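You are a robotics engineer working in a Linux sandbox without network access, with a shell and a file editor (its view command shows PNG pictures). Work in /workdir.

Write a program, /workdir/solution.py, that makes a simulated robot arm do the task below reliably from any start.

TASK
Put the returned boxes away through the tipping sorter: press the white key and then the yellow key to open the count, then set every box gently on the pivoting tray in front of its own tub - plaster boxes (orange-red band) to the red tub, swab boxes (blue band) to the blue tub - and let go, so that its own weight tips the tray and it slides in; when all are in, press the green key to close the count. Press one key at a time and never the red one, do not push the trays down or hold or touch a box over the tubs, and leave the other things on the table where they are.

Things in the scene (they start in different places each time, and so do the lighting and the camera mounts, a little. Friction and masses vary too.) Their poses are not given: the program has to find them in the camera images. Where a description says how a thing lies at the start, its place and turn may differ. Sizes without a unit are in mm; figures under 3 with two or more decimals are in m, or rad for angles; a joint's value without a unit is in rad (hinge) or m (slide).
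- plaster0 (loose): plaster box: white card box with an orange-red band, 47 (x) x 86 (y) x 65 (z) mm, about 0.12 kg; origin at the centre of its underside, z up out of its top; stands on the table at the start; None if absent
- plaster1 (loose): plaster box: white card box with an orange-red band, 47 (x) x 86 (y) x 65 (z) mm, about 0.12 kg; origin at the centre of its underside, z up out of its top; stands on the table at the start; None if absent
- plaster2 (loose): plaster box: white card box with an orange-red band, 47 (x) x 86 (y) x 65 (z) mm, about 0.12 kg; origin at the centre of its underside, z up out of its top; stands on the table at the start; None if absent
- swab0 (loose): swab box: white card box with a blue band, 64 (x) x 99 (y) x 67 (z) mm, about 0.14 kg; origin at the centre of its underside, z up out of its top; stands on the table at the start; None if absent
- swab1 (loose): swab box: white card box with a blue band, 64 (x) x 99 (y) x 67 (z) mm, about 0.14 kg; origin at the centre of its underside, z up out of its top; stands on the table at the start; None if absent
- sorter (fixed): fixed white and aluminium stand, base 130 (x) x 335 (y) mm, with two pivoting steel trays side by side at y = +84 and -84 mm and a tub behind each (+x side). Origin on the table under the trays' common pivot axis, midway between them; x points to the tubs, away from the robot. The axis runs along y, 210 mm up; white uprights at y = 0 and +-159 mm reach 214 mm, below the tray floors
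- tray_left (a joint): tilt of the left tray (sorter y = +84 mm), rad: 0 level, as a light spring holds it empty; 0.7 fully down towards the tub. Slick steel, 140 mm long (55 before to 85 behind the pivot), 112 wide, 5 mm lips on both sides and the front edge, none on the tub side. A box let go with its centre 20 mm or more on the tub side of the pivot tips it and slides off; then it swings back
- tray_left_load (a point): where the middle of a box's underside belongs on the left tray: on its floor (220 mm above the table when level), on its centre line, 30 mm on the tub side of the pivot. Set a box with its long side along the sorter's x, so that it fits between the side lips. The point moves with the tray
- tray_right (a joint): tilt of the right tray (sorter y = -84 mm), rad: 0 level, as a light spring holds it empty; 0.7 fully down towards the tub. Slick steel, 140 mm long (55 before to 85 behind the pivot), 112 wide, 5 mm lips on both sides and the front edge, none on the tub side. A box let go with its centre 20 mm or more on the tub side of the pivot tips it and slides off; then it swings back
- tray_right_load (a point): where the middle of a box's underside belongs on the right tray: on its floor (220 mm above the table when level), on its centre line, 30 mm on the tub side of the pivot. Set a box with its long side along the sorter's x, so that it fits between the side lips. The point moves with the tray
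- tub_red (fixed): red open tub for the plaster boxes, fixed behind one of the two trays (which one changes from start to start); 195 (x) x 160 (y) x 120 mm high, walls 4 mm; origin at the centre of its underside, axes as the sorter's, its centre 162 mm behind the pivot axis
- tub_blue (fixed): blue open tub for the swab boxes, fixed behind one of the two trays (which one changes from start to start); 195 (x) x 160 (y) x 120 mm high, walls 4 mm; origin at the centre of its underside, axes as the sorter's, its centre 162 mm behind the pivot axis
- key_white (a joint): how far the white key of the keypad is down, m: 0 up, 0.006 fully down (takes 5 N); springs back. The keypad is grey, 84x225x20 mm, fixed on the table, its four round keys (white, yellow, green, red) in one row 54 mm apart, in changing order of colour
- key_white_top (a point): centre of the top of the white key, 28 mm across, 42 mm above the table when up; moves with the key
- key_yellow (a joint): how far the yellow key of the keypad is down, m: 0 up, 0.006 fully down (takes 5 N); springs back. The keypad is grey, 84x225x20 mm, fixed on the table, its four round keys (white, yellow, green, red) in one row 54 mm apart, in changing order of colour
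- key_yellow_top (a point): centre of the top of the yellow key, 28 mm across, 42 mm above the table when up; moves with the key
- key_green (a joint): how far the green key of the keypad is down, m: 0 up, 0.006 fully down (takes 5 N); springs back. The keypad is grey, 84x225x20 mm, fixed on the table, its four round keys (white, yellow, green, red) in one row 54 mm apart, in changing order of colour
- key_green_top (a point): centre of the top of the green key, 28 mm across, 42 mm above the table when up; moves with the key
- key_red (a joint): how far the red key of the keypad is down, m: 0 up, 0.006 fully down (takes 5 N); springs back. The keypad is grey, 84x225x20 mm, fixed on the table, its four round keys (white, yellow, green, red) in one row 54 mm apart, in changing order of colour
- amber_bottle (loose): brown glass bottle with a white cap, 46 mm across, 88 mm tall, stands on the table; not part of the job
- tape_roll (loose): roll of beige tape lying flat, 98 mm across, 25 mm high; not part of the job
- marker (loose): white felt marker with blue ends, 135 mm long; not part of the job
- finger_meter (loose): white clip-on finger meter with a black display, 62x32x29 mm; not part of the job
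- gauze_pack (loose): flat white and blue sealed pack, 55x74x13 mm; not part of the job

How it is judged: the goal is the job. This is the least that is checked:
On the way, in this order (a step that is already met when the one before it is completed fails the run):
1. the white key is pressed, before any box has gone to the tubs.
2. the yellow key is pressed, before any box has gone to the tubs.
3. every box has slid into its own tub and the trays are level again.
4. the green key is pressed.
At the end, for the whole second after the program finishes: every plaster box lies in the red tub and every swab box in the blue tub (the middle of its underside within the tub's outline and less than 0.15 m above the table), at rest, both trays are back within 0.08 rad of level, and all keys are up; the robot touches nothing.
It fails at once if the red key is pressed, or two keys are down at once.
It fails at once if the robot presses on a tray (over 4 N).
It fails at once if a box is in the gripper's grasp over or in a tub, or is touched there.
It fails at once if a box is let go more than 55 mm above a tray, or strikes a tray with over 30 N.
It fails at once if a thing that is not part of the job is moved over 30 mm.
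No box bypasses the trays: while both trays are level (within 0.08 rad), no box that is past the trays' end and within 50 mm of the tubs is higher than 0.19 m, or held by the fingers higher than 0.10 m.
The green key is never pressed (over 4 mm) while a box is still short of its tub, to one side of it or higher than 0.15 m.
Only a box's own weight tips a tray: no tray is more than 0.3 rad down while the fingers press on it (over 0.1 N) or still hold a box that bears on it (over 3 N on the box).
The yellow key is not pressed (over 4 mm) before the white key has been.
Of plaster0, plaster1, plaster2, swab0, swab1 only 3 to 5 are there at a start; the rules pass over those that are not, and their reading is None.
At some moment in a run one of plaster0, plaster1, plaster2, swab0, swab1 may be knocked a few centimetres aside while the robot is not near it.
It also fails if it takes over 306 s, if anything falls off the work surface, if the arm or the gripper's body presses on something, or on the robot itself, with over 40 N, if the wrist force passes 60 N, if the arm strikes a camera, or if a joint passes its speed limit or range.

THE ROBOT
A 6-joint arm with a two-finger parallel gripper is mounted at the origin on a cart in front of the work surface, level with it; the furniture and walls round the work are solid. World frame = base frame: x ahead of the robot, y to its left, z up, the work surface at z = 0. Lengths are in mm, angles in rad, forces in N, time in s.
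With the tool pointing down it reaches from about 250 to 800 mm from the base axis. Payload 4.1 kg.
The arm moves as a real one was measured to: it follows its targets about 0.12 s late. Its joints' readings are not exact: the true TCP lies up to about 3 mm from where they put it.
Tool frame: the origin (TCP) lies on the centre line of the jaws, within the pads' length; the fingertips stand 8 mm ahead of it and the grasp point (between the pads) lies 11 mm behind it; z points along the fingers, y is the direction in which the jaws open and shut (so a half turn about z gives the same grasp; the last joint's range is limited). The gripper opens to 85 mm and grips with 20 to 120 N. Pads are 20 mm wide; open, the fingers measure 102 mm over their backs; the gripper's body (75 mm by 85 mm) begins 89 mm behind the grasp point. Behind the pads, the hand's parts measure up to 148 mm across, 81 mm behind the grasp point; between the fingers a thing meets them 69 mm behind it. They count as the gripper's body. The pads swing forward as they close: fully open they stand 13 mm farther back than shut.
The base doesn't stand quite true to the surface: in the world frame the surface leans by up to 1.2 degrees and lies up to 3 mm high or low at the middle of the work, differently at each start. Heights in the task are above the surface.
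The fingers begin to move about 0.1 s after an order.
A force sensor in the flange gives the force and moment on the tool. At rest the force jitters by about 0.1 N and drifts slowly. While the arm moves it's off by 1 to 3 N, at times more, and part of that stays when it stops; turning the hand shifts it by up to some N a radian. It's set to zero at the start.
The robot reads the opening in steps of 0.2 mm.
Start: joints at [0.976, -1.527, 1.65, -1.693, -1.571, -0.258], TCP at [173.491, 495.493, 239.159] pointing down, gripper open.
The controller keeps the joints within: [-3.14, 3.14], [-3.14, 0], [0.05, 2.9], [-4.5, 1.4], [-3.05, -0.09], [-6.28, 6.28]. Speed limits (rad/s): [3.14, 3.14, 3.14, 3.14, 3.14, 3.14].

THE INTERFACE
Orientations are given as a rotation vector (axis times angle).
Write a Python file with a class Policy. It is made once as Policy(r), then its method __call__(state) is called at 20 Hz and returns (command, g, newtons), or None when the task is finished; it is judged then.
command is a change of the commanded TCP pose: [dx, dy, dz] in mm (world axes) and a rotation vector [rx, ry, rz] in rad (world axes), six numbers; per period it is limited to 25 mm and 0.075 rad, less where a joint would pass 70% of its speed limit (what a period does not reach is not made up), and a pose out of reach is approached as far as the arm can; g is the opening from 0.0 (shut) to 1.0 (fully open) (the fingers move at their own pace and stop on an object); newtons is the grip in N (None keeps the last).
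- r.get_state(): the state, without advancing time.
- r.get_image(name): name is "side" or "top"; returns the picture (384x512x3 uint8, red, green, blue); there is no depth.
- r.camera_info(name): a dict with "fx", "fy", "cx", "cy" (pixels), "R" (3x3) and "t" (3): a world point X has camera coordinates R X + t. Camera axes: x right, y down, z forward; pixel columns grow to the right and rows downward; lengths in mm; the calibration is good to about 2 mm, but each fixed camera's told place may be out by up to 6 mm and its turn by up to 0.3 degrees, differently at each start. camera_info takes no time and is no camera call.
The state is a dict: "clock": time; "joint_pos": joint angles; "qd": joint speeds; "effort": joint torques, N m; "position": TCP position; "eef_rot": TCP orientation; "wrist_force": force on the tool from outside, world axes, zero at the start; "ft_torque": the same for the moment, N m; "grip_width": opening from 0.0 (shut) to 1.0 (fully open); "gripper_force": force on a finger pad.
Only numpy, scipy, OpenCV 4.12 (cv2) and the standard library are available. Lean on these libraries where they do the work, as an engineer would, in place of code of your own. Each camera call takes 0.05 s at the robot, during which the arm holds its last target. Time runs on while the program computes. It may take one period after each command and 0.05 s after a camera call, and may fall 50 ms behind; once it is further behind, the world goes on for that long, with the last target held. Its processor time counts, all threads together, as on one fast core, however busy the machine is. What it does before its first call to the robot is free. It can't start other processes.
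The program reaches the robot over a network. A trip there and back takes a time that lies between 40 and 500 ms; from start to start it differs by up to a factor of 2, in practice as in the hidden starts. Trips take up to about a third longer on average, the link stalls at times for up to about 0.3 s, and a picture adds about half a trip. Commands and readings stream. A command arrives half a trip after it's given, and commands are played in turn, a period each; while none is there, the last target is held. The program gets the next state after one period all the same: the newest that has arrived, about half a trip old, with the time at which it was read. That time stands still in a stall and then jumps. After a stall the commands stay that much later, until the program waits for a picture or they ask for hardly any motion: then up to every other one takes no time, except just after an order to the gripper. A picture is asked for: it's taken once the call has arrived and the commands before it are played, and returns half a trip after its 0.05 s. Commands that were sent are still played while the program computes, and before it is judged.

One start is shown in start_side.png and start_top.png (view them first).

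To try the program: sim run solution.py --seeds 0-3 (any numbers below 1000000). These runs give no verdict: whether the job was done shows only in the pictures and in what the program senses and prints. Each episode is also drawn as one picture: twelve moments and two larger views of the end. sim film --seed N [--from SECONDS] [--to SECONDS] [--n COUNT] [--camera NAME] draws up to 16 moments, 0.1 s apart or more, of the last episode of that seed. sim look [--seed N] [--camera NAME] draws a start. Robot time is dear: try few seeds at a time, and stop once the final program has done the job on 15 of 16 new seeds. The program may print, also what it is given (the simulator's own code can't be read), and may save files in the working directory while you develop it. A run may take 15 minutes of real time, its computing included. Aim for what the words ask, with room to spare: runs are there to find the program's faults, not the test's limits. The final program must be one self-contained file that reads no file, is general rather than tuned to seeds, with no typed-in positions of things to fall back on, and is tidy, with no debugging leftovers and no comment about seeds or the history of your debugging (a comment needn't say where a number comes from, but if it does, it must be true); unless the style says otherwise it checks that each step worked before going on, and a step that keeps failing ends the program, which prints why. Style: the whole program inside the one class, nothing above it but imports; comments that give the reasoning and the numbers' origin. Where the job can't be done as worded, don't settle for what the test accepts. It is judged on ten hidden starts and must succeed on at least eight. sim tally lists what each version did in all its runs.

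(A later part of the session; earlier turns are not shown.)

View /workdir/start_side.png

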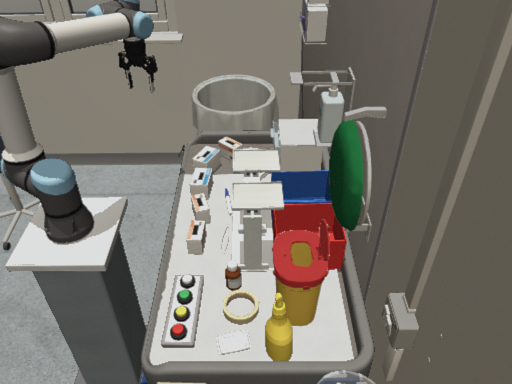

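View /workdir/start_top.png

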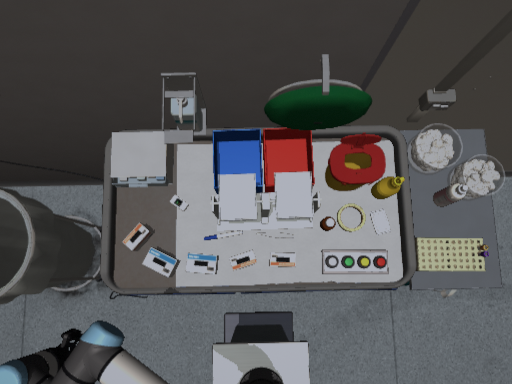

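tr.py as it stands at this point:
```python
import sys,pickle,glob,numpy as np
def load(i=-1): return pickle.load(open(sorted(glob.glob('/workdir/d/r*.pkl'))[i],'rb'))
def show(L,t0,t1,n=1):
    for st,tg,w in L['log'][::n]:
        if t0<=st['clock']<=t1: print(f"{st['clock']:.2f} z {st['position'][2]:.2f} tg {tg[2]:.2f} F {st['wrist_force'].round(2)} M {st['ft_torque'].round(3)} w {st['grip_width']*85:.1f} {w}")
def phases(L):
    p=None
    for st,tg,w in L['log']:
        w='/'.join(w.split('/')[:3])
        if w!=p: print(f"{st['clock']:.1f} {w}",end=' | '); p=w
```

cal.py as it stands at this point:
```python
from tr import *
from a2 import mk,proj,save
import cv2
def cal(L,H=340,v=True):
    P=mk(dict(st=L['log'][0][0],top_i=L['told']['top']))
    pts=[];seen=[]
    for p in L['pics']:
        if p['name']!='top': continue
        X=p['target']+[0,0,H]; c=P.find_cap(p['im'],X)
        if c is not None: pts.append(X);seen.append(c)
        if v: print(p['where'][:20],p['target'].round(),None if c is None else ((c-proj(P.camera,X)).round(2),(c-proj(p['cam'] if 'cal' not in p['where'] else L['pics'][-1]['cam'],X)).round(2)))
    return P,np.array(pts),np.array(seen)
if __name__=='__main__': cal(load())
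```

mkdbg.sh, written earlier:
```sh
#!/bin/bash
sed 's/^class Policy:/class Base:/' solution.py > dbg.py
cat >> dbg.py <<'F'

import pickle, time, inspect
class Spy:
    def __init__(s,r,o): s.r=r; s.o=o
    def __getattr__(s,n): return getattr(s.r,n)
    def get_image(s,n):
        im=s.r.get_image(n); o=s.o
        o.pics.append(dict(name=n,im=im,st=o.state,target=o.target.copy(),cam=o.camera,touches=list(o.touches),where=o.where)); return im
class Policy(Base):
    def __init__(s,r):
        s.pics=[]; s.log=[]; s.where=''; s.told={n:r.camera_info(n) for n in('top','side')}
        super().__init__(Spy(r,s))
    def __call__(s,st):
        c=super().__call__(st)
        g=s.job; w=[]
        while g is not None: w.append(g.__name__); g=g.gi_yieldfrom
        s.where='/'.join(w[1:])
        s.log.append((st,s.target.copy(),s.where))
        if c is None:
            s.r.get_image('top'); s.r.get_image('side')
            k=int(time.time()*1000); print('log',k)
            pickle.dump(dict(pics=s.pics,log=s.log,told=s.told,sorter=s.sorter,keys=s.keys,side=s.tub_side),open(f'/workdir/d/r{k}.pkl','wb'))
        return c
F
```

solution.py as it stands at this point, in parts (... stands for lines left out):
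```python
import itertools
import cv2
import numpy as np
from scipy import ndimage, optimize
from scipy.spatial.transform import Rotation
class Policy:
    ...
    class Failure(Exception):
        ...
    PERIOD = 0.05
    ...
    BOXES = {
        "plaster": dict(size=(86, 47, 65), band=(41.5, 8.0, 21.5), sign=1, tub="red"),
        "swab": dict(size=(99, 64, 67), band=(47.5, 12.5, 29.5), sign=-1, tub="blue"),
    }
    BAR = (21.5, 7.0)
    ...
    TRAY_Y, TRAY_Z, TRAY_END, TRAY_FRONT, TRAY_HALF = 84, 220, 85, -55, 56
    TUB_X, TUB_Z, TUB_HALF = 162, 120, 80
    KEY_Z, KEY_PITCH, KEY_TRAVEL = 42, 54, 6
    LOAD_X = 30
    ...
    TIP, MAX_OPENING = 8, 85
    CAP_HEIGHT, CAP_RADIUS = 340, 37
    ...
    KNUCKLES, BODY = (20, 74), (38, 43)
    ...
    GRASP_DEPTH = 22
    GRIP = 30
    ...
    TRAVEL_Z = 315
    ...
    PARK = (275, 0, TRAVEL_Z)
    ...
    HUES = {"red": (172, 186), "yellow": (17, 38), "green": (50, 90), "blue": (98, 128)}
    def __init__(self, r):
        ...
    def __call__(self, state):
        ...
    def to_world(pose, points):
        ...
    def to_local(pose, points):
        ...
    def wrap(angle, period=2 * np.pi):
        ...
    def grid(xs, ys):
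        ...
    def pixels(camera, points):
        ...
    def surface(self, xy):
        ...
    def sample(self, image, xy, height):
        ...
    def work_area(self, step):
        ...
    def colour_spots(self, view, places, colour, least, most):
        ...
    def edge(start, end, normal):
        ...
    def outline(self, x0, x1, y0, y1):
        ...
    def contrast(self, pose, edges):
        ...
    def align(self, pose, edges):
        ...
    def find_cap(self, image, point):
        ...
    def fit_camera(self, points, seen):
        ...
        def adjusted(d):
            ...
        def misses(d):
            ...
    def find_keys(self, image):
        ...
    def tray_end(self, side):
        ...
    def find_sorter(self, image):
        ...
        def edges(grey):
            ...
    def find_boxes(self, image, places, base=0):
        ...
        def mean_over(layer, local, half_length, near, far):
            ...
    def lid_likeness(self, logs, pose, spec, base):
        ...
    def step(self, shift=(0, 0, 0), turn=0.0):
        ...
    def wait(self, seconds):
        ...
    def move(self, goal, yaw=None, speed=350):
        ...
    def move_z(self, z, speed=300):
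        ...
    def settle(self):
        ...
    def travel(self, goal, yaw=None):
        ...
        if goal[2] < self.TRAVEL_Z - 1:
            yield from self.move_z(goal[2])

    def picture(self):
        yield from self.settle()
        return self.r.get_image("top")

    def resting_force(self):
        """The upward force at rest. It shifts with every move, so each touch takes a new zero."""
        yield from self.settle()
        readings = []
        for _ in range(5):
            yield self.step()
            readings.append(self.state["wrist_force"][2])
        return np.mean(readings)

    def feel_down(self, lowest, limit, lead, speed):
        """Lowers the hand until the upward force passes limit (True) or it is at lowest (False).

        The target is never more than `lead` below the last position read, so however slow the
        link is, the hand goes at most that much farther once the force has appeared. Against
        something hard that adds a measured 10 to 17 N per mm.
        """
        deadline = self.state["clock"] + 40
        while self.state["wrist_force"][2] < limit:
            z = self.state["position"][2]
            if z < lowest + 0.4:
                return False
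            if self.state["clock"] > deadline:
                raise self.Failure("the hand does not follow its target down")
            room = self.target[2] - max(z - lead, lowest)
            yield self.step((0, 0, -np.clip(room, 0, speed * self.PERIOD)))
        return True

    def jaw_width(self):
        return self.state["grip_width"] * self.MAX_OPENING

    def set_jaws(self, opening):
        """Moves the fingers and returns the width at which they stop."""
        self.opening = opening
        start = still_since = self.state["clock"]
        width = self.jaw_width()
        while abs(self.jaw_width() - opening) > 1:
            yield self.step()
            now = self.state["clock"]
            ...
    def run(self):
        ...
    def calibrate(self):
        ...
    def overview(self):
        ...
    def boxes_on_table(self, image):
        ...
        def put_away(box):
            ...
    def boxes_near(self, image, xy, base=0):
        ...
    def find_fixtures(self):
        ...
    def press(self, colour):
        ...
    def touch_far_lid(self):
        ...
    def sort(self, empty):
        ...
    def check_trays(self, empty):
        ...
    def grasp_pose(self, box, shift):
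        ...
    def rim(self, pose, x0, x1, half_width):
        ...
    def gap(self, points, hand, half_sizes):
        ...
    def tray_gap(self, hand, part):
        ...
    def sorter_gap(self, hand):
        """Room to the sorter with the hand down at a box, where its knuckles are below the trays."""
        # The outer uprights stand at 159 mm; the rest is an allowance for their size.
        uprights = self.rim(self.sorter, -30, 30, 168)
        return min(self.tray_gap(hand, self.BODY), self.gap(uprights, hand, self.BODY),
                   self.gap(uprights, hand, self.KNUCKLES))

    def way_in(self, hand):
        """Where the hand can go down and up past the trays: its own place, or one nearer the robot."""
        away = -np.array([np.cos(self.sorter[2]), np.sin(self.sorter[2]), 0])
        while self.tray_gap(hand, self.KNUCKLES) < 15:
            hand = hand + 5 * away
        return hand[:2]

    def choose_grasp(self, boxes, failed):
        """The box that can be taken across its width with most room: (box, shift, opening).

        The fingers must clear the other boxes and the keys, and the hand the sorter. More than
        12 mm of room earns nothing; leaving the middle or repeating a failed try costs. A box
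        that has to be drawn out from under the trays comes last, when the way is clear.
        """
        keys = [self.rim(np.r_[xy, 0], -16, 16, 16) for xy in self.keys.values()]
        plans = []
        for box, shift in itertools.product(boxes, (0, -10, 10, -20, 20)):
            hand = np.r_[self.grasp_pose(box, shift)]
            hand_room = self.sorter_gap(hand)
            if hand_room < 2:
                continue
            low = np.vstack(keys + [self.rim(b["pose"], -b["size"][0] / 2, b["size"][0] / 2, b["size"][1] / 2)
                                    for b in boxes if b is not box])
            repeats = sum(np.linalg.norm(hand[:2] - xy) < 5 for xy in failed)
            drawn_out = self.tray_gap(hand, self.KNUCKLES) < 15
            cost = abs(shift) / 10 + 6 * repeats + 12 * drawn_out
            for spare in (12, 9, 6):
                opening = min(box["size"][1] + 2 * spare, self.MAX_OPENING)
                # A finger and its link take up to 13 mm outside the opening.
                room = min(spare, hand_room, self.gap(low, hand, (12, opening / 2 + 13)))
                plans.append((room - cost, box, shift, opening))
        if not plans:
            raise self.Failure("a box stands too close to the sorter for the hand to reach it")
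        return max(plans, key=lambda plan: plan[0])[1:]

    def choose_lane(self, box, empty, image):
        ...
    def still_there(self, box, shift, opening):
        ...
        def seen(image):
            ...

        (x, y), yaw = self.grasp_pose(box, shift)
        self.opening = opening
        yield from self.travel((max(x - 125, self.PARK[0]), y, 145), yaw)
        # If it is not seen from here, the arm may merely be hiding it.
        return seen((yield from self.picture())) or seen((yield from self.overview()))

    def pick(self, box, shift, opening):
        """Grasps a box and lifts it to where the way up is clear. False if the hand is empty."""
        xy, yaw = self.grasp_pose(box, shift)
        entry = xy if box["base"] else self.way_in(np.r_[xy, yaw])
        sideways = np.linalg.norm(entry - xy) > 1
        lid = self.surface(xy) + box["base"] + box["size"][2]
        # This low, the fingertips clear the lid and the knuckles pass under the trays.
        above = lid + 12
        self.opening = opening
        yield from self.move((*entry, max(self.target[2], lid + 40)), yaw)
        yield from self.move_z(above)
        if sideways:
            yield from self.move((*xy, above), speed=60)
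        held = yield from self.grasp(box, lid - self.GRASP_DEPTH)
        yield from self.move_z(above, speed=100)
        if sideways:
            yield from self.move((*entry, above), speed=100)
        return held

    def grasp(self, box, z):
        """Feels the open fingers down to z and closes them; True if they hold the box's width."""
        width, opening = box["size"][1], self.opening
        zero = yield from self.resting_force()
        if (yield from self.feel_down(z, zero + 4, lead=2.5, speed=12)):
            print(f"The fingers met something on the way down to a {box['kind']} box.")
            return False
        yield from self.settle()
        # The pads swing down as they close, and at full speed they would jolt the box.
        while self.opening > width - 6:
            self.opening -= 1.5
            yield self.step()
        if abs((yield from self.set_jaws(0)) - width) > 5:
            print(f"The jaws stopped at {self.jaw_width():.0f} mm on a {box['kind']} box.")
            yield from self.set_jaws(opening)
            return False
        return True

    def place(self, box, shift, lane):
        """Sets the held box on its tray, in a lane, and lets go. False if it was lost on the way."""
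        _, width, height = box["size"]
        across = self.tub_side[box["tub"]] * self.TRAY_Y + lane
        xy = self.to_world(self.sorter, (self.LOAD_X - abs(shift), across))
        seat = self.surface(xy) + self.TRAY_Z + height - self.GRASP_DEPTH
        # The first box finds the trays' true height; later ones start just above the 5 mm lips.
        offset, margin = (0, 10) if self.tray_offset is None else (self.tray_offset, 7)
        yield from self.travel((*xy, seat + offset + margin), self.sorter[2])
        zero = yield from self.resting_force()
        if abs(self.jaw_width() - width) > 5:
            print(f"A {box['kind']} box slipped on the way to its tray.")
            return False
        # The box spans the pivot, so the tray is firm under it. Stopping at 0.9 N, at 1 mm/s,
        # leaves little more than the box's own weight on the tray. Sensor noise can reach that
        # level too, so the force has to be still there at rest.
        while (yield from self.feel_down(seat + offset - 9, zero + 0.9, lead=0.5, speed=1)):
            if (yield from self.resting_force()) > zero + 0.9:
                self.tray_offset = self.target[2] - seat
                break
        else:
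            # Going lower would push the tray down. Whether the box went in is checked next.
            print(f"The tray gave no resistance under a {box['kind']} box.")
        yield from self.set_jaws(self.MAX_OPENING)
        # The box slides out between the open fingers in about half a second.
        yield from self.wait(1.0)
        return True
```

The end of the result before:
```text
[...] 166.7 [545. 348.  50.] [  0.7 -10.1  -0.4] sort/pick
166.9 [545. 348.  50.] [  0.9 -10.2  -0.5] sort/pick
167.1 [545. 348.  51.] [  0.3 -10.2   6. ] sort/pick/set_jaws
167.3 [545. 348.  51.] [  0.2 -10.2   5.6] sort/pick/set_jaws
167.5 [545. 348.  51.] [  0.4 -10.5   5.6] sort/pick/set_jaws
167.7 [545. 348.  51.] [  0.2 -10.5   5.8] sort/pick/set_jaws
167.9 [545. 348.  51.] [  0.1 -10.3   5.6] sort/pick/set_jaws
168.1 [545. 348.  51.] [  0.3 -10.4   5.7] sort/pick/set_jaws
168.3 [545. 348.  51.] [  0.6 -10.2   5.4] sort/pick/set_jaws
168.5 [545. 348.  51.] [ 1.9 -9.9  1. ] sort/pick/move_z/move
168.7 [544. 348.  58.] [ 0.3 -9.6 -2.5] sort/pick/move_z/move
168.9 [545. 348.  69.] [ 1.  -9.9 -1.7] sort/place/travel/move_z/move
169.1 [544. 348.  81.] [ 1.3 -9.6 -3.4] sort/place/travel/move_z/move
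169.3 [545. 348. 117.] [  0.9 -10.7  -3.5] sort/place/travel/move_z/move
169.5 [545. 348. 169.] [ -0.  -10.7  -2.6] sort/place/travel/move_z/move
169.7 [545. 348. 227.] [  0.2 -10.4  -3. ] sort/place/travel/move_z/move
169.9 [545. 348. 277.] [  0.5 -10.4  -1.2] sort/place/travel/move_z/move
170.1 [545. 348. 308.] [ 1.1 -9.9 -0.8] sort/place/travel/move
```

```bash
cd /workdir; rm -f /tmp/l; for a in "117 120.3" "120.6 121.2"; do set -- $a; for c in top side; do sim film --seed 502 --from $1 --to $2 --n 2 --camera $c >> /tmp/l; done; done; python3 -c "
import cv2,numpy as np
F=[l.split()[1] for l in open('/tmp/l')];T=[];S=[]
for k,f in enumerate(F):
    im=cv2.imread(f)
    for o in(0,600):
        if k%2==0:T.append(cv2.resize(im[180:360,o+240:o+400],None,fx=3,fy=3,interpolation=2))
        else:S.append(cv2.resize(im[140:320,o+200:o+360],None,fx=3,fy=3,interpolation=2))
cv2.imwrite('pics/x.png',np.vstack([np.hstack(T),np.hstack(S)]))"
```

View /workdir/pics/x.png

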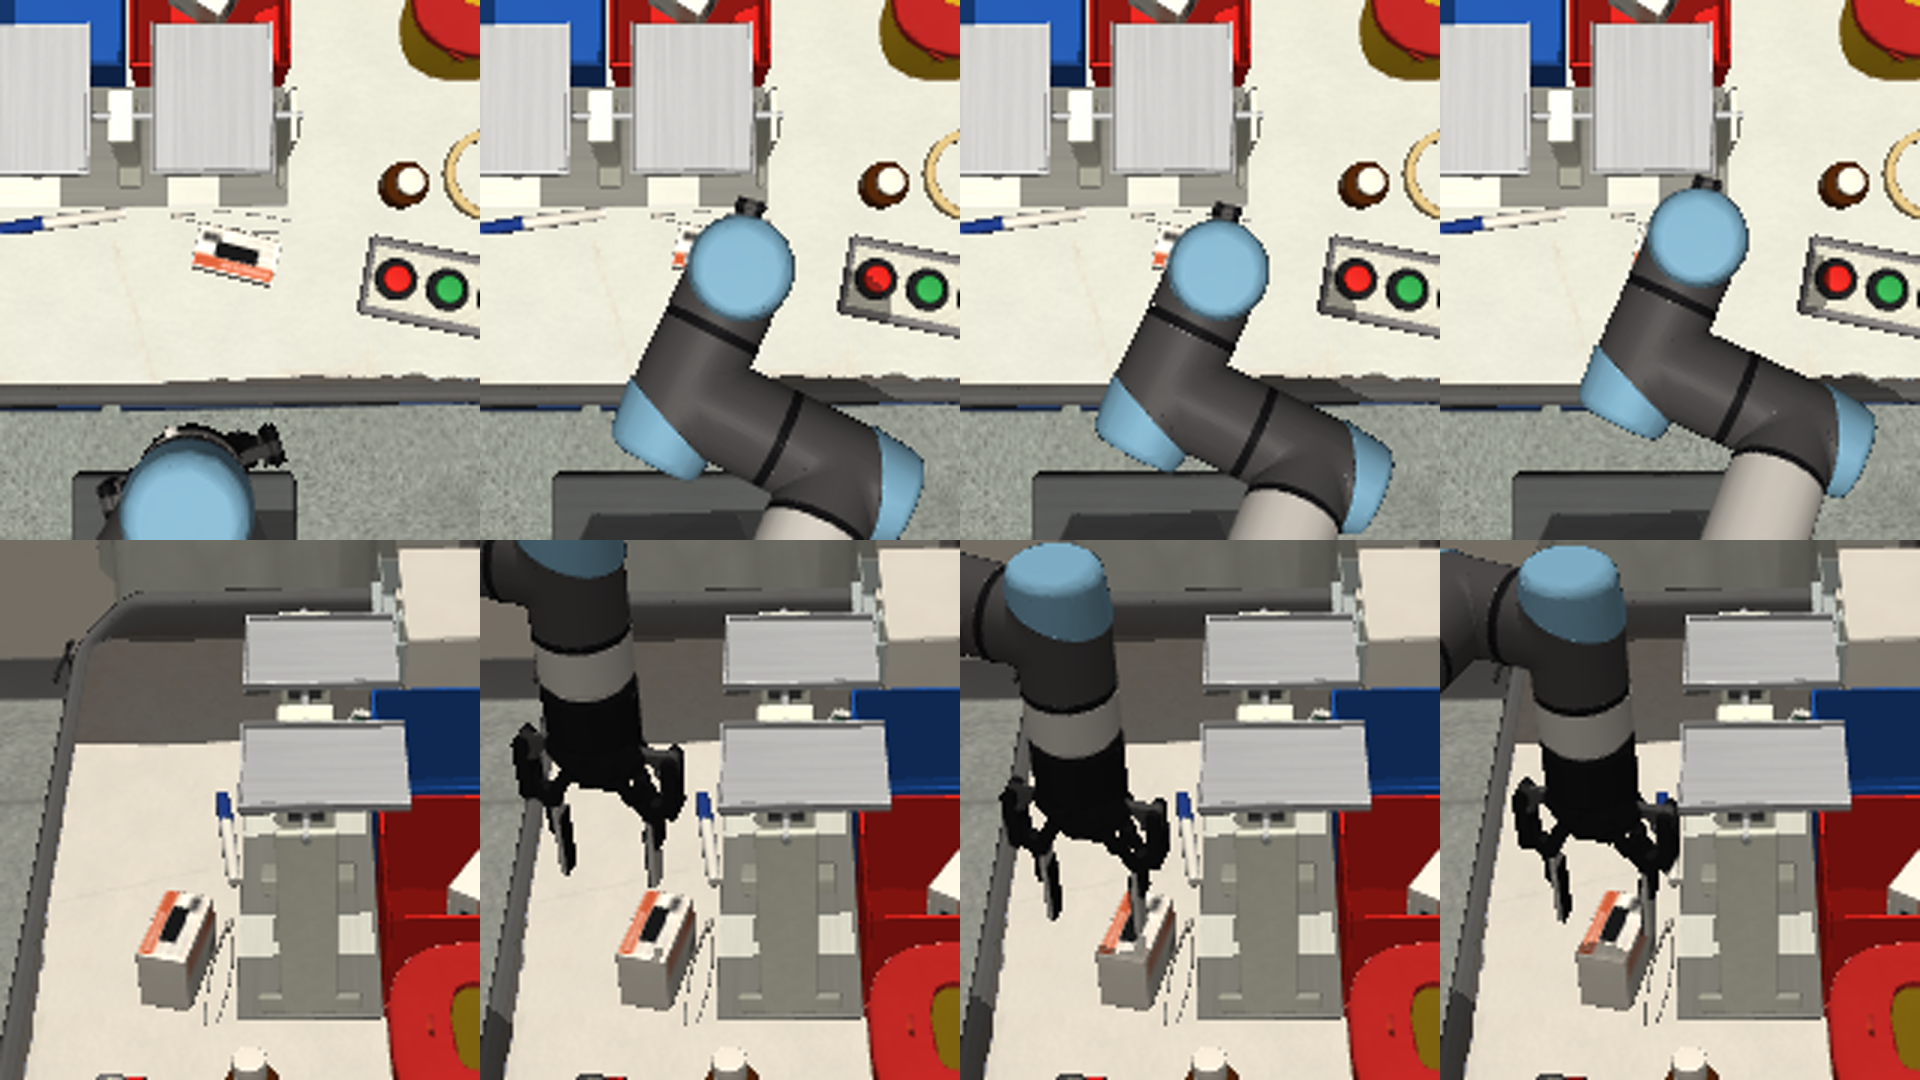

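```bash
cd /workdir; python3 - <<'E'
s=open('solution.py').read()
def rp(a,b):
    global s
    assert s.count(a)==1,a
    s=s.replace(a,b)
a=s.index('    def resting_force('); b=s.index('    def jaw_width(')
s=s[:a]+'''    def resting_force(self):
        """The wrist force at rest. It shifts with every move, so each touch takes a new zero."""
        yield from self.settle()
        readings = []
        for _ in range(5):
            yield self.step()
            readings.append(self.state["wrist_force"])
        return np.mean(readings, axis=0)

    def feel(self, goal, zero, limit, lead, speed):
        """Moves towards goal until the force against the motion passes limit (True) or it is there.

        The target is never more than `lead` ahead of the last position read, so however slow the
        link is, the hand goes at most that much farther once the force has appeared. Against
        something hard that adds a measured 10 to 17 N per mm.
        """
        way = goal - self.target
        way /= max(np.linalg.norm(way), 1e-6)
        deadline = self.state["clock"] + 40
        while (zero - self.state["wrist_force"]) @ way < limit:
            left = (goal - self.state["position"]) @ way
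            if left < 0.4:
                return False
            if self.state["clock"] > deadline:
                raise self.Failure("the hand does not follow its target")
            room = (goal - self.target) @ way - max(left - lead, 0)
            yield self.step(way * np.clip(room, 0, speed * self.PERIOD))
        return True

    def feel_down(self, lowest, zero, limit, lead, speed):
        return (yield from self.feel(np.r_[self.target[:2], lowest], zero, limit, lead, speed))

'''+s[b:]
import re
s=re.sub(r"(feel_down\([^\n]*?), zero \+ ([\d.]+), lead",r"\1, zero, limit=\2, lead",s)
rp("if (yield from self.resting_force()) > zero + 0.9:","if ((yield from self.resting_force()) - zero)[2] > 0.9:")
a=s.index('    def way_in('); b=s.index('    def choose_grasp(')
s=s[:a]+'''    def under_tray(self, hand):
        """Whether the knuckles would catch on a tray if the hand went straight down or up here."""
        return self.tray_gap(hand, self.KNUCKLES) < 8

    def clear_of_trays(self, hand):
        """The nearest place towards the robot where the hand can go straight down and up."""
        away = -np.array([np.cos(self.sorter[2]), np.sin(self.sorter[2]), 0])
        while self.under_tray(hand):
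            hand = hand + 5 * away
        return hand[:2]

    def way_in(self, box, hand):
        """The places the hand passes at grasp height, from where it comes down to the grasp.

        Normally that is only the grasp itself. Close to a tray the knuckles fit under it at grasp
        height but not with the fingers above the lid, so the open jaws slide on from the box's end.
        """
        if box["base"] or not self.under_tray(hand):
            return [hand[:2]]
        # The pads reach 10 mm from the TCP, which leaves them 8 mm past the end.
        reach = box["size"][0] / 2 + 18
        ends = [np.r_[self.to_world(box["pose"], (x, 0)), hand[2]] for x in (reach, -reach)]
        ends = [end for end in ends if self.sorter_gap(end) >= 2]
        if not ends:
            raise self.Failure("a box stands too close to the sorter for the jaws to slide onto it")
        end = max(ends, key=lambda e: np.linalg.norm(e[:2] - self.keys["red"]))
        return [self.clear_of_trays(end), end[:2], hand[:2]]

'''+s[b:]
rp('''            drawn_out = self.tray_gap(hand, self.KNUCKLES) < 15
            cost = abs(shift) / 10 + 6 * repeats + 12 * drawn_out
''','''            cost = abs(shift) / 10 + 6 * repeats + 12 * self.under_tray(hand)
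''')
a=s.index('    def pick('); b=s.index('    def place(')
s=s[:a]+'''    def pick(self, box, shift, opening):
        """Grasps a box and brings it to where the way up is clear. False if the hand is empty."""
        xy, yaw = self.grasp_pose(box, shift)
        path = self.way_in(box, np.r_[xy, yaw])
        lid = self.surface(xy) + box["base"] + box["size"][2]
        z = lid - self.GRASP_DEPTH
        self.opening = opening
        yield from self.move((*path[0], max(self.target[2], lid + 40)), yaw)
        yield from self.move_z(lid + 12)
        passed = []
        for place in path:
            zero = yield from self.resting_force()
            passed.append(self.target)
            if (yield from self.feel(np.r_[place, z], zero, limit=4, lead=2.5, speed=12)):
                print(f"The hand met something on its way to a {box['kind']} box.")
                break
        else:
            if (yield from self.grip(box)):
                # Just off the table first, so that the knuckles stay below the trays.
                yield from self.move_z(z + 5, speed=50)
                if len(path) > 1:
                    yield from self.move((*self.clear_of_trays(np.r_[xy, yaw]), z + 5), speed=50)
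                    yield from self.settle()
                return True
        for point in reversed(passed):
            yield from self.move(point, speed=60)
        return False

    def grip(self, box):
        """Closes the jaws; True if they stop at the box's width, otherwise they open again."""
        width, opening = box["size"][1], self.opening
        yield from self.settle()
        # The pads swing down as they close, and at full speed they would jolt the box.
        while self.opening > width - 6:
            self.opening -= 1.5
            yield self.step()
        if abs((yield from self.set_jaws(0)) - width) > 5:
            print(f"The jaws stopped at {self.jaw_width():.0f} mm on a {box['kind']} box.")
            yield from self.set_jaws(opening)
            return False
        return True

'''+s[b:]
open('solution.py','w').write(s)
E
grep -n "feel_down\|self.feel(" solution.py; ./mkdbg.sh; sim run dbg.py --seeds 502 | grep -v -e drawn -e printed; python3 -c "
from tr import *
L=load();g=[e for e in L['log'] if e[2].startswith('sort/pick')];t=g[-1][0]['clock'];print(L['sorter'])
for st,tg,w in L['log'][::10]:
    if t-22<st['clock']<t+2.5: print(round(st['clock'],1),st['position'].round(),st['wrist_force'].round(1),w)"
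```

```text
451:    def feel_down(self, lowest, zero, limit, lead, speed):
452:        return (yield from self.feel(np.r_[self.target[:2], lowest], zero, limit, lead, speed))
565:            yield from self.feel_down(top - 22, zero, limit=2, lead=1.5, speed=6)
567:            stopped = yield from self.feel_down(top - 22, zero, limit=7, lead=0.6, speed=2)
592:            if (yield from self.feel_down(top - 18, zero, limit=3, lead=1.2, speed=5)):
786:            if (yield from self.feel(np.r_[place, z], zero, limit=4, lead=2.5, speed=12)):
831:        while (yield from self.feel_down(seat + offset - 9, zero, limit=0.9, lead=0.5, speed=1)):
seed 502: ran (154.27 s, 8.06 s of it while the program computed)
  peaks (forces smoothed over 0.04 s; joint_speed as a share of its limit): {'wrist_N': 13.29, 'joint_speed': 0.41}
    Done at 153 s: 3 boxes put away, count closed.
    log 1799227580006
1 run
[ 5.92096073e+02  4.94887443e+01 -1.63699781e-03]
103.2 [602. -60. 262.] [1.8 1.5 0.8] sort/place/wait
103.7 [602. -60. 262.] [1.6 1.5 0.6] sort/place/wait
104.2 [602. -60. 265.] [ 1.6  2.2 -1. ] sort/check_trays/overview/move_z/move
104.7 [595. -59. 315.] [ 2.4  1.3 -0.1] sort/check_trays/overview/move
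105.2 [479. -38. 316.] [2.5 0.8 0.6] sort/check_trays/overview/move
105.7 [323.  -9. 316.] [ 1.5  2.7 -0.5] sort/check_trays/overview/move
106.2 [275.  -0. 315.] [1.8 1.3 0.7] sort/still_there/travel/move
107.8 [280.  -5. 315.] [1.8 2.3 0. ] sort/still_there/travel/move
108.3 [306. -30. 315.] [0.  0.5 0.5] sort/still_there/travel/move
108.8 [335. -58. 315.] [-0.6  0.4  0.4] sort/still_there/travel/move
109.3 [346. -69. 312.] [-0.5  0.3  1.7] sort/still_there/travel/move_z/move
109.8 [347. -69. 200.] [-0.3 -0.4 -0.3] sort/still_there/travel/move_z/move
110.3 [346. -69. 145.] [-0.4 -0.3  0.8] sort/pick/move
111.1 [412. -98. 146.] [-0.5  1.   0.4] sort/pick/move
111.6 [ 458. -118.   98.] [-0.7  0.8 -0.5] sort/pick/resting_force/settle
112.1 [ 458. -118.   77.] [-0.5 -0.3  0.3] sort/pick/resting_force
112.6 [ 458. -118.   74.] [-0.3 -0.2  0.8] sort/pick/feel
113.1 [ 458. -118.   69.] [-0.6 -0.   0.8] sort/pick/feel
113.6 [ 458. -118.   64.] [-0.7 -0.   0.8] sort/pick/feel
114.1 [ 458. -118.   59.] [-0.5  0.2  0.6] sort/pick/feel
114.6 [ 458. -118.   54.] [-0.1  0.2  0.5] sort/pick/feel
115.1 [ 458. -118.   49.] [-0.7 -0.1  0.5] sort/pick/feel
115.6 [ 458. -118.   44.] [-0.8  0.2  0.8] sort/pick/feel
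116.1 [ 458. -118.   43.] [-0.3  0.2  0.3] sort/pick/resting_force
116.6 [ 459. -117.   43.] [-0.4  0.2  0.2] sort/pick/feel
117.1 [ 460. -112.   43.] [-0.2 -0.1  0.4] sort/pick/feel
117.6 [ 461. -107.   43.] [ 0.  -0.2  0.4] sort/pick/feel
118.1 [ 463. -102.   43.] [-0.3 -0.6  0.4] sort/pick/feel
118.6 [464. -97.  43.] [-0.6 -0.5  0.5] sort/pick/feel
119.1 [465. -93.  43.] [-0.2  0.1  0. ] sort/pick/feel
119.6 [466. -88.  43.] [-0.4 -0.1  0.2] sort/pick/feel
120.1 [468. -83.  43.] [-0.3 -0.2  0.5] sort/pick/feel
120.6 [469. -78.  43.] [-0.4 -0.7  0.6] sort/pick/feel
121.1 [470. -73.  43.] [-0.2  0.1  0.8] sort/pick/feel
121.6 [471. -69.  43.] [-0.6 -0.2  0.6] sort/pick/grip
122.1 [471. -69.  43.] [-0.6 -0.   0.7] sort/pick/grip
122.6 [471. -69.  43.] [-5.6  1.8 16.1] sort/pick/grip/set_jaws
123.1 [471. -69.  43.] [-4.5  1.2 10.5] sort/pick/grip/set_jaws
123.6 [471. -69.  43.] [-4.5  1.4 10.6] sort/pick/grip/set_jaws
124.1 [471. -69.  44.] [-0.9  0.1 -1.4] sort/pick/move_z/move
124.6 [467. -69.  48.] [ 0.  -0.8 -0.6] sort/pick/move
125.1 [448. -69.  48.] [-0.7  0.1 -0.8] sort/pick/settle
125.6 [446. -69.  61.] [-0.4 -0.2 -2.4] sort/place/travel/move_z/move
126.1 [447. -69. 180.] [ 0.2 -0.  -0.5] sort/place/travel/move_z/move
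126.6 [446. -69. 300.] [-0.2 -0.   0.2] sort/place/travel/move
127.1 [456. -68. 315.] [-0.8  0.6 -0.9] sort/place/travel/move
127.6 [514. -65. 315.] [ 0.4  0.7 -1.1] sort/place/travel/move
```

```bash
cd /workdir; python3 - <<'E'
s=open('solution.py').read()
def rp(a,b):
    global s
    assert s.count(a)==1,a
    s=s.replace(a,b)
rp('''        ends = [end for end in ends if self.sorter_gap(end) >= 2]
''','''        ends = [end for end in ends if min(self.sorter_gap(end), self.finger_gap(end, self.MAX_OPENING, [])) >= 2]
''')
rp('''    def under_tray(''','''    def finger_gap(self, hand, opening, boxes):
        """Room from the open fingers, which take 13 mm outside the opening, to the keys and boxes."""
        rims = [self.rim(np.r_[xy, 0], -16, 16, 16) for xy in self.keys.values()]
        rims += [self.rim(b["pose"], -b["size"][0] / 2, b["size"][0] / 2, b["size"][1] / 2) for b in boxes]
        return self.gap(np.vstack(rims), hand, (12, opening / 2 + 13))

    def under_tray(''')
rp('''        keys = [self.rim(np.r_[xy, 0], -16, 16, 16) for xy in self.keys.values()]
        plans = []''','''        plans = []''')
a=s.index('            low = np.vstack(keys'); b=s.index('            repeats = sum(')
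s=s[:a]+'            others = [b for b in boxes if b is not box]\n'+s[b:]
rp('''                # A finger and its link take up to 13 mm outside the opening.
                room = min(spare, hand_room, self.gap(low, hand, (12, opening / 2 + 13)))
''','''                room = min(spare, hand_room, self.finger_gap(hand, opening, others))
''')
open('solution.py','w').write(s)
E
wc -l solution.py; grep -c "def " solution.py; grep "def " solution.py | sort | uniq -d; sed -n '/def press/,$p' solution.py; python3 - <<'E'
from cal import *
L=load();P=mk(dict(st=L['log'][0][0],top_i=L['pics'][-1]['cam']));P.sorter=L['sorter'];P.keys=L['keys'];P.touches=L['pics'][-1]['touches']
im=[p for p in L['pics'] if p['where'].startswith('sort/check')][-2]['im'];B=P.boxes_on_table(im);b,sh,op=P.choose_grasp(B,[]);print(sh,op,P.way_in(b,np.r_[P.grasp_pose(b,sh)]))
E
```

```text
844 solution.py
65
    def press(self, colour):
        """Presses a key to its stop with the shut fingertips, and lets it up again.

        A key takes 2 N within the first third of its travel and 5 N at its stop. If the force
        runs from 2 to 7 N in less than 2.5 mm, the fingers were on something else.
        """
        for attempt in range(3):
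            if attempt:
                yield from self.find_fixtures()
            xy = self.keys[colour]
            top = self.surface(xy) + self.KEY_Z + self.TIP
            self.opening = 0
            # The only time the hand is low here, it is already just above the keypad.
            if self.target[2] < self.TRAY_Z:
                yield from self.move((*xy, top + 35))
            else:
                yield from self.travel((*xy, top + 35), 0.0)
            yield from self.set_jaws(0)
            # Until it has been touched, the table under the keypad may be 12 mm higher than thought.
            yield from self.move_z(top + (6 if self.touches else 14))
            zero = yield from self.resting_force()
            yield from self.feel_down(top - 22, zero, limit=2, lead=1.5, speed=6)
            yielding = self.state["position"][2]
            stopped = yield from self.feel_down(top - 22, zero, limit=7, lead=0.6, speed=2)
            bottom = self.state["position"][2]
            yield from self.wait(0.3)
            yield from self.move_z(top + 35, speed=100)
            if stopped and yielding - bottom > 2.5:
                self.touches.append((*xy, bottom - self.TIP + self.KEY_TRAVEL - self.KEY_Z))
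                return
        raise self.Failure(f"the {colour} key did not give way under the fingers")

    def touch_far_lid(self):
        """Touches the lid of the box farthest from the keys, to learn how the table leans."""
        for _ in range(3):
            boxes = self.boxes_on_table((yield from self.overview()))
            # The hand comes straight down here, so all of it has to clear the sorter.
            hands = [(np.r_[box["pose"][:2], yaw], box["size"][2]) for box in boxes for yaw in (0, np.pi / 2)]
            hands = [(hand, height) for hand, height in hands
                     if min(self.sorter_gap(hand), self.tray_gap(hand, self.KNUCKLES)) > 15]
            if not hands:
                continue
            hand, height = max(hands, key=lambda h: np.linalg.norm(h[0][:2] - self.keys["white"]))
            xy = hand[:2]
            top = self.surface(xy) + height + self.TIP
            self.opening = 0
            yield from self.travel((*xy, top + 18), hand[2])
            zero = yield from self.resting_force()
            if (yield from self.feel_down(top - 18, zero, limit=3, lead=1.2, speed=5)):
                self.touches.append((*xy, self.state["position"][2] - self.TIP - height))
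                return
        raise self.Failure("no box could be found and touched on the table")

    def sort(self, empty):
        """Puts the boxes away one by one and returns how many there were.

        `empty` is the overview with nothing yet on the trays or in the tubs.
        The table is looked at afresh each time, since a box may have been knocked aside.
        """
        count, expected, failed, last_seen = 0, 0, [], []
        while len(failed) < 4:
            image, stranded = yield from self.check_trays(empty)
            if stranded:
                print(f"A {stranded['kind']} box stands too near the pivot; setting it down again.")
                failed.append(stranded["pose"][:2])
                if (yield from self.pick(stranded, 0, self.MAX_OPENING)):
                    yield from self.place(stranded, 0, self.choose_lane(stranded, empty, image))
                continue
            boxes = self.boxes_on_table(image)
            if len(boxes) < expected:
                boxes = self.boxes_on_table((yield from self.overview()))
            if not boxes:
                if expected:
                    raise self.Failure(f"{expected} box(es) neither put away nor standing on the table")
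                return count
            expected = max(expected, len(boxes))
            for box in boxes:
                moved = min((np.linalg.norm(box["pose"][:2] - b["pose"][:2]) for b in last_seen), default=0)
                if moved > 5:
                    print(f"A {box['kind']} box has moved {moved:.0f} mm since the last look.")
            last_seen = boxes
            box, shift, opening = self.choose_grasp(boxes, failed)
            lane = self.choose_lane(box, empty, image)
            if not (yield from self.still_there(box, shift, opening)):
                failed.append(box["pose"][:2])
            elif (yield from self.pick(box, shift, opening)) and (yield from self.place(box, shift, lane)):
                count, expected = count + 1, expected - 1
            else:
                failed.append(self.grasp_pose(box, shift)[0])
        raise self.Failure("four tries to move a box have failed")

    def check_trays(self, empty):
        """Makes sure both trays look as they did empty and level.

        Returns the picture and, if a box stands on a level tray short of tipping it, that box.
        """
        floor = self.grid(np.arange(self.TRAY_FRONT + 5, self.TRAY_END - 4, 3.0),
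                          np.arange(5 - self.TRAY_HALF, self.TRAY_HALF - 4, 3.0))
        for _ in range(4):
            image = yield from self.overview()
            blocked = []
            for tub, side in self.tub_side.items():
                places = self.to_world(self.sorter, floor + (0, side * self.TRAY_Y))
                before, now = (self.sample(i, places, self.TRAY_Z).astype(float) for i in (empty, image))
                change = np.abs(now * np.median(before) / np.median(now) - before).max(axis=2)
                # A box covers a quarter of a tray or more; a tipped tray uncovers the tub.
                if (change > 35).mean() > 0.06:
                    blocked.append(tub)
                    for box in self.boxes_near(image, places.mean(axis=(0, 1)), self.TRAY_Z):
                        if self.to_local(self.sorter, box["pose"][:2])[0] < self.LOAD_X - 5:
                            return image, box
            if not blocked:
                return image, None
            yield from self.wait(1.5)
        raise self.Failure(f"the tray at the {blocked[0]} tub is not clear and level, "
                           "and a box over a tub may not be touched")

    def grasp_pose(self, box, shift):
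        """Place and yaw of the hand for a grasp `shift` from the box's middle, along its length.

        Off the middle, the yaw is the one that keeps the fingers on the robot's side on the tray.
        """
        yaw = box["pose"][2]
        yaw = self.wrap(yaw + np.pi * (shift > 0)) if shift else self.wrap(yaw, np.pi)
        return self.to_world(box["pose"], (shift, 0)), yaw

    def rim(self, pose, x0, x1, half_width):
        """World points all round a rectangle given in the frame of a pose."""
        return self.to_world(pose, self.outline(x0, x1, -half_width, half_width).mean(axis=0))

    def gap(self, points, hand, half_sizes):
        """How far the points stay outside a rectangle centred on the hand's pose."""
        return (np.abs(self.to_local(hand, points)) - half_sizes).max(axis=1).min()

    def tray_gap(self, hand, part):
        return self.gap(self.rim(self.sorter, self.TRAY_FRONT, self.TRAY_END, self.TRAY_Y + self.TRAY_HALF),
                        hand, part)

    def sorter_gap(self, hand):
        """Room to the sorter with the hand down at a box, where its knuckles are below the trays."""
        # The outer uprights stand at 159 mm; the rest is an allowance for their size.
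        uprights = self.rim(self.sorter, -30, 30, 168)
        return min(self.tray_gap(hand, self.BODY), self.gap(uprights, hand, self.BODY),
                   self.gap(uprights, hand, self.KNUCKLES))

    def finger_gap(self, hand, opening, boxes):
        """Room from the open fingers, which take 13 mm outside the opening, to the keys and boxes."""
        rims = [self.rim(np.r_[xy, 0], -16, 16, 16) for xy in self.keys.values()]
        rims += [self.rim(b["pose"], -b["size"][0] / 2, b["size"][0] / 2, b["size"][1] / 2) for b in boxes]
        return self.gap(np.vstack(rims), hand, (12, opening / 2 + 13))

    def under_tray(self, hand):
        """Whether the knuckles would catch on a tray if the hand went straight down or up here."""
        return self.tray_gap(hand, self.KNUCKLES) < 8

    def clear_of_trays(self, hand):
        """The nearest place towards the robot where the hand can go straight down and up."""
        away = -np.array([np.cos(self.sorter[2]), np.sin(self.sorter[2]), 0])
        while self.under_tray(hand):
            hand = hand + 5 * away
        return hand[:2]

    def way_in(self, box, hand):
        """The places the hand passes at grasp height, from where it comes down to the grasp.

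        Normally that is only the grasp itself. Close to a tray the knuckles fit under it at grasp
        height but not with the fingers above the lid, so the open jaws slide on from the box's end.
        """
        if box["base"] or not self.under_tray(hand):
            return [hand[:2]]
        # The pads reach 10 mm from the TCP, which leaves them 8 mm past the end.
        reach = box["size"][0] / 2 + 18
        ends = [np.r_[self.to_world(box["pose"], (x, 0)), hand[2]] for x in (reach, -reach)]
        ends = [end for end in ends if min(self.sorter_gap(end), self.finger_gap(end, self.MAX_OPENING, [])) >= 2]
        if not ends:
            raise self.Failure("a box stands too close to the sorter for the jaws to slide onto it")
        end = max(ends, key=lambda e: np.linalg.norm(e[:2] - self.keys["red"]))
        return [self.clear_of_trays(end), end[:2], hand[:2]]

    def choose_grasp(self, boxes, failed):
        """The box that can be taken across its width with most room: (box, shift, opening).

        The fingers must clear the other boxes and the keys, and the hand the sorter. More than
        12 mm of room earns nothing; leaving the middle or repeating a failed try costs. A box
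        that has to be drawn out from under the trays comes last, when the way is clear.
        """
        plans = []
        for box, shift in itertools.product(boxes, (0, -10, 10, -20, 20)):
            hand = np.r_[self.grasp_pose(box, shift)]
            hand_room = self.sorter_gap(hand)
            if hand_room < 2:
                continue
            others = [b for b in boxes if b is not box]
            repeats = sum(np.linalg.norm(hand[:2] - xy) < 5 for xy in failed)
            cost = abs(shift) / 10 + 6 * repeats + 12 * self.under_tray(hand)
            for spare in (12, 9, 6):
                opening = min(box["size"][1] + 2 * spare, self.MAX_OPENING)
                room = min(spare, hand_room, self.finger_gap(hand, opening, others))
                plans.append((room - cost, box, shift, opening))
        if not plans:
            raise self.Failure("a box stands too close to the sorter for the hand to reach it")
        return max(plans, key=lambda plan: plan[0])[1:]

    def choose_lane(self, box, empty, image):
        """How far from its tray's centre line to set a box, so that it slides into free space.

        Boxes sent down one line land on each other, and can wedge the tray down or end on the
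        tub's rim. So they take the emptiest of three lanes, a side lane first. The side lanes
        keep 7 mm from the tray's edge, for the lip and some 2 mm of placing error.
        """
        width = box["size"][1]
        inside = self.grid(np.arange(self.TUB_X - 90, self.TUB_X + 91, 3.0),
                           np.arange(5 - self.TUB_HALF, self.TUB_HALF - 4, 3.0))
        places = self.to_world(self.sorter, inside + (0, self.tub_side[box["tub"]] * self.TRAY_Y))
        # White card takes the colour out of the tub; its top is some 80 mm up however it lies.
        before, now = (cv2.cvtColor(self.sample(i, places, 80), cv2.COLOR_RGB2HSV)[..., 1] for i in (empty, image))
        filled = inside[(before > 75) & (now < before / 2)][:, 1]
        side = self.TRAY_HALF - width / 2 - 7
        return min((-side, side, 0), key=lambda lane: np.exp(-((filled - lane) / (0.6 * width)) ** 2).sum())

    def still_there(self, box, shift, opening):
        """Takes a last look with the hand waiting beside the box, on the robot's side of it."""
        def seen(image):
            return any(b["kind"] == box["kind"] and np.linalg.norm(b["pose"][:2] - box["pose"][:2]) < 4
                       for b in self.boxes_near(image, box["pose"][:2]))

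        (x, y), yaw = self.grasp_pose(box, shift)
        self.opening = opening
        yield from self.travel((max(x - 125, self.PARK[0]), y, 145), yaw)
        # If it is not seen from here, the arm may merely be hiding it.
        return seen((yield from self.picture())) or seen((yield from self.overview()))

    def pick(self, box, shift, opening):
        """Grasps a box and brings it to where the way up is clear. False if the hand is empty."""
        xy, yaw = self.grasp_pose(box, shift)
        path = self.way_in(box, np.r_[xy, yaw])
        lid = self.surface(xy) + box["base"] + box["size"][2]
        z = lid - self.GRASP_DEPTH
        self.opening = opening
        yield from self.move((*path[0], max(self.target[2], lid + 40)), yaw)
        yield from self.move_z(lid + 12)
        passed = []
        for place in path:
            zero = yield from self.resting_force()
            passed.append(self.target)
            if (yield from self.feel(np.r_[place, z], zero, limit=4, lead=2.5, speed=12)):
                print(f"The hand met something on its way to a {box['kind']} box.")
                break
        else:
            if (yield from self.grip(box)):
                # Just off the table first, so that the knuckles stay below the trays.
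                yield from self.move_z(z + 5, speed=50)
                if len(path) > 1:
                    yield from self.move((*self.clear_of_trays(np.r_[xy, yaw]), z + 5), speed=50)
                    yield from self.settle()
                return True
        for point in reversed(passed):
            yield from self.move(point, speed=60)
        return False

    def grip(self, box):
        """Closes the jaws; True if they stop at the box's width, otherwise they open again."""
        width, opening = box["size"][1], self.opening
        yield from self.settle()
        # The pads swing down as they close, and at full speed they would jolt the box.
        while self.opening > width - 6:
            self.opening -= 1.5
            yield self.step()
        if abs((yield from self.set_jaws(0)) - width) > 5:
            print(f"The jaws stopped at {self.jaw_width():.0f} mm on a {box['kind']} box.")
            yield from self.set_jaws(opening)
            return False
        return True

    def place(self, box, shift, lane):
        """Sets the held box on its tray, in a lane, and lets go. False if it was lost on the way."""
        _, width, height = box["size"]
        across = self.tub_side[box["tub"]] * self.TRAY_Y + lane
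        xy = self.to_world(self.sorter, (self.LOAD_X - abs(shift), across))
        seat = self.surface(xy) + self.TRAY_Z + height - self.GRASP_DEPTH
        # The first box finds the trays' true height; later ones start just above the 5 mm lips.
        offset, margin = (0, 10) if self.tray_offset is None else (self.tray_offset, 7)
        yield from self.travel((*xy, seat + offset + margin), self.sorter[2])
        zero = yield from self.resting_force()
        if abs(self.jaw_width() - width) > 5:
            print(f"A {box['kind']} box slipped on the way to its tray.")
            return False
        # The box spans the pivot, so the tray is firm under it. Stopping at 0.9 N, at 1 mm/s,
        # leaves little more than the box's own weight on the tray. Sensor noise can reach that
        # level too, so the force has to be still there at rest.
        while (yield from self.feel_down(seat + offset - 9, zero, limit=0.9, lead=0.5, speed=1)):
            if ((yield from self.resting_force()) - zero)[2] > 0.9:
                self.tray_offset = self.target[2] - seat
                break
        else:
            # Going lower would push the tray down. Whether the box went in is checked next.
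            print(f"The tray gave no resistance under a {box['kind']} box.")
        yield from self.set_jaws(self.MAX_OPENING)
        # The box slides out between the open fingers in about half a second.
        yield from self.wait(1.0)
        return True
-10 71 [array([ 458.33908391, -118.33360968]), array([ 458.33908391, -118.33360968]), array([471.22583081, -68.98858203])]
```

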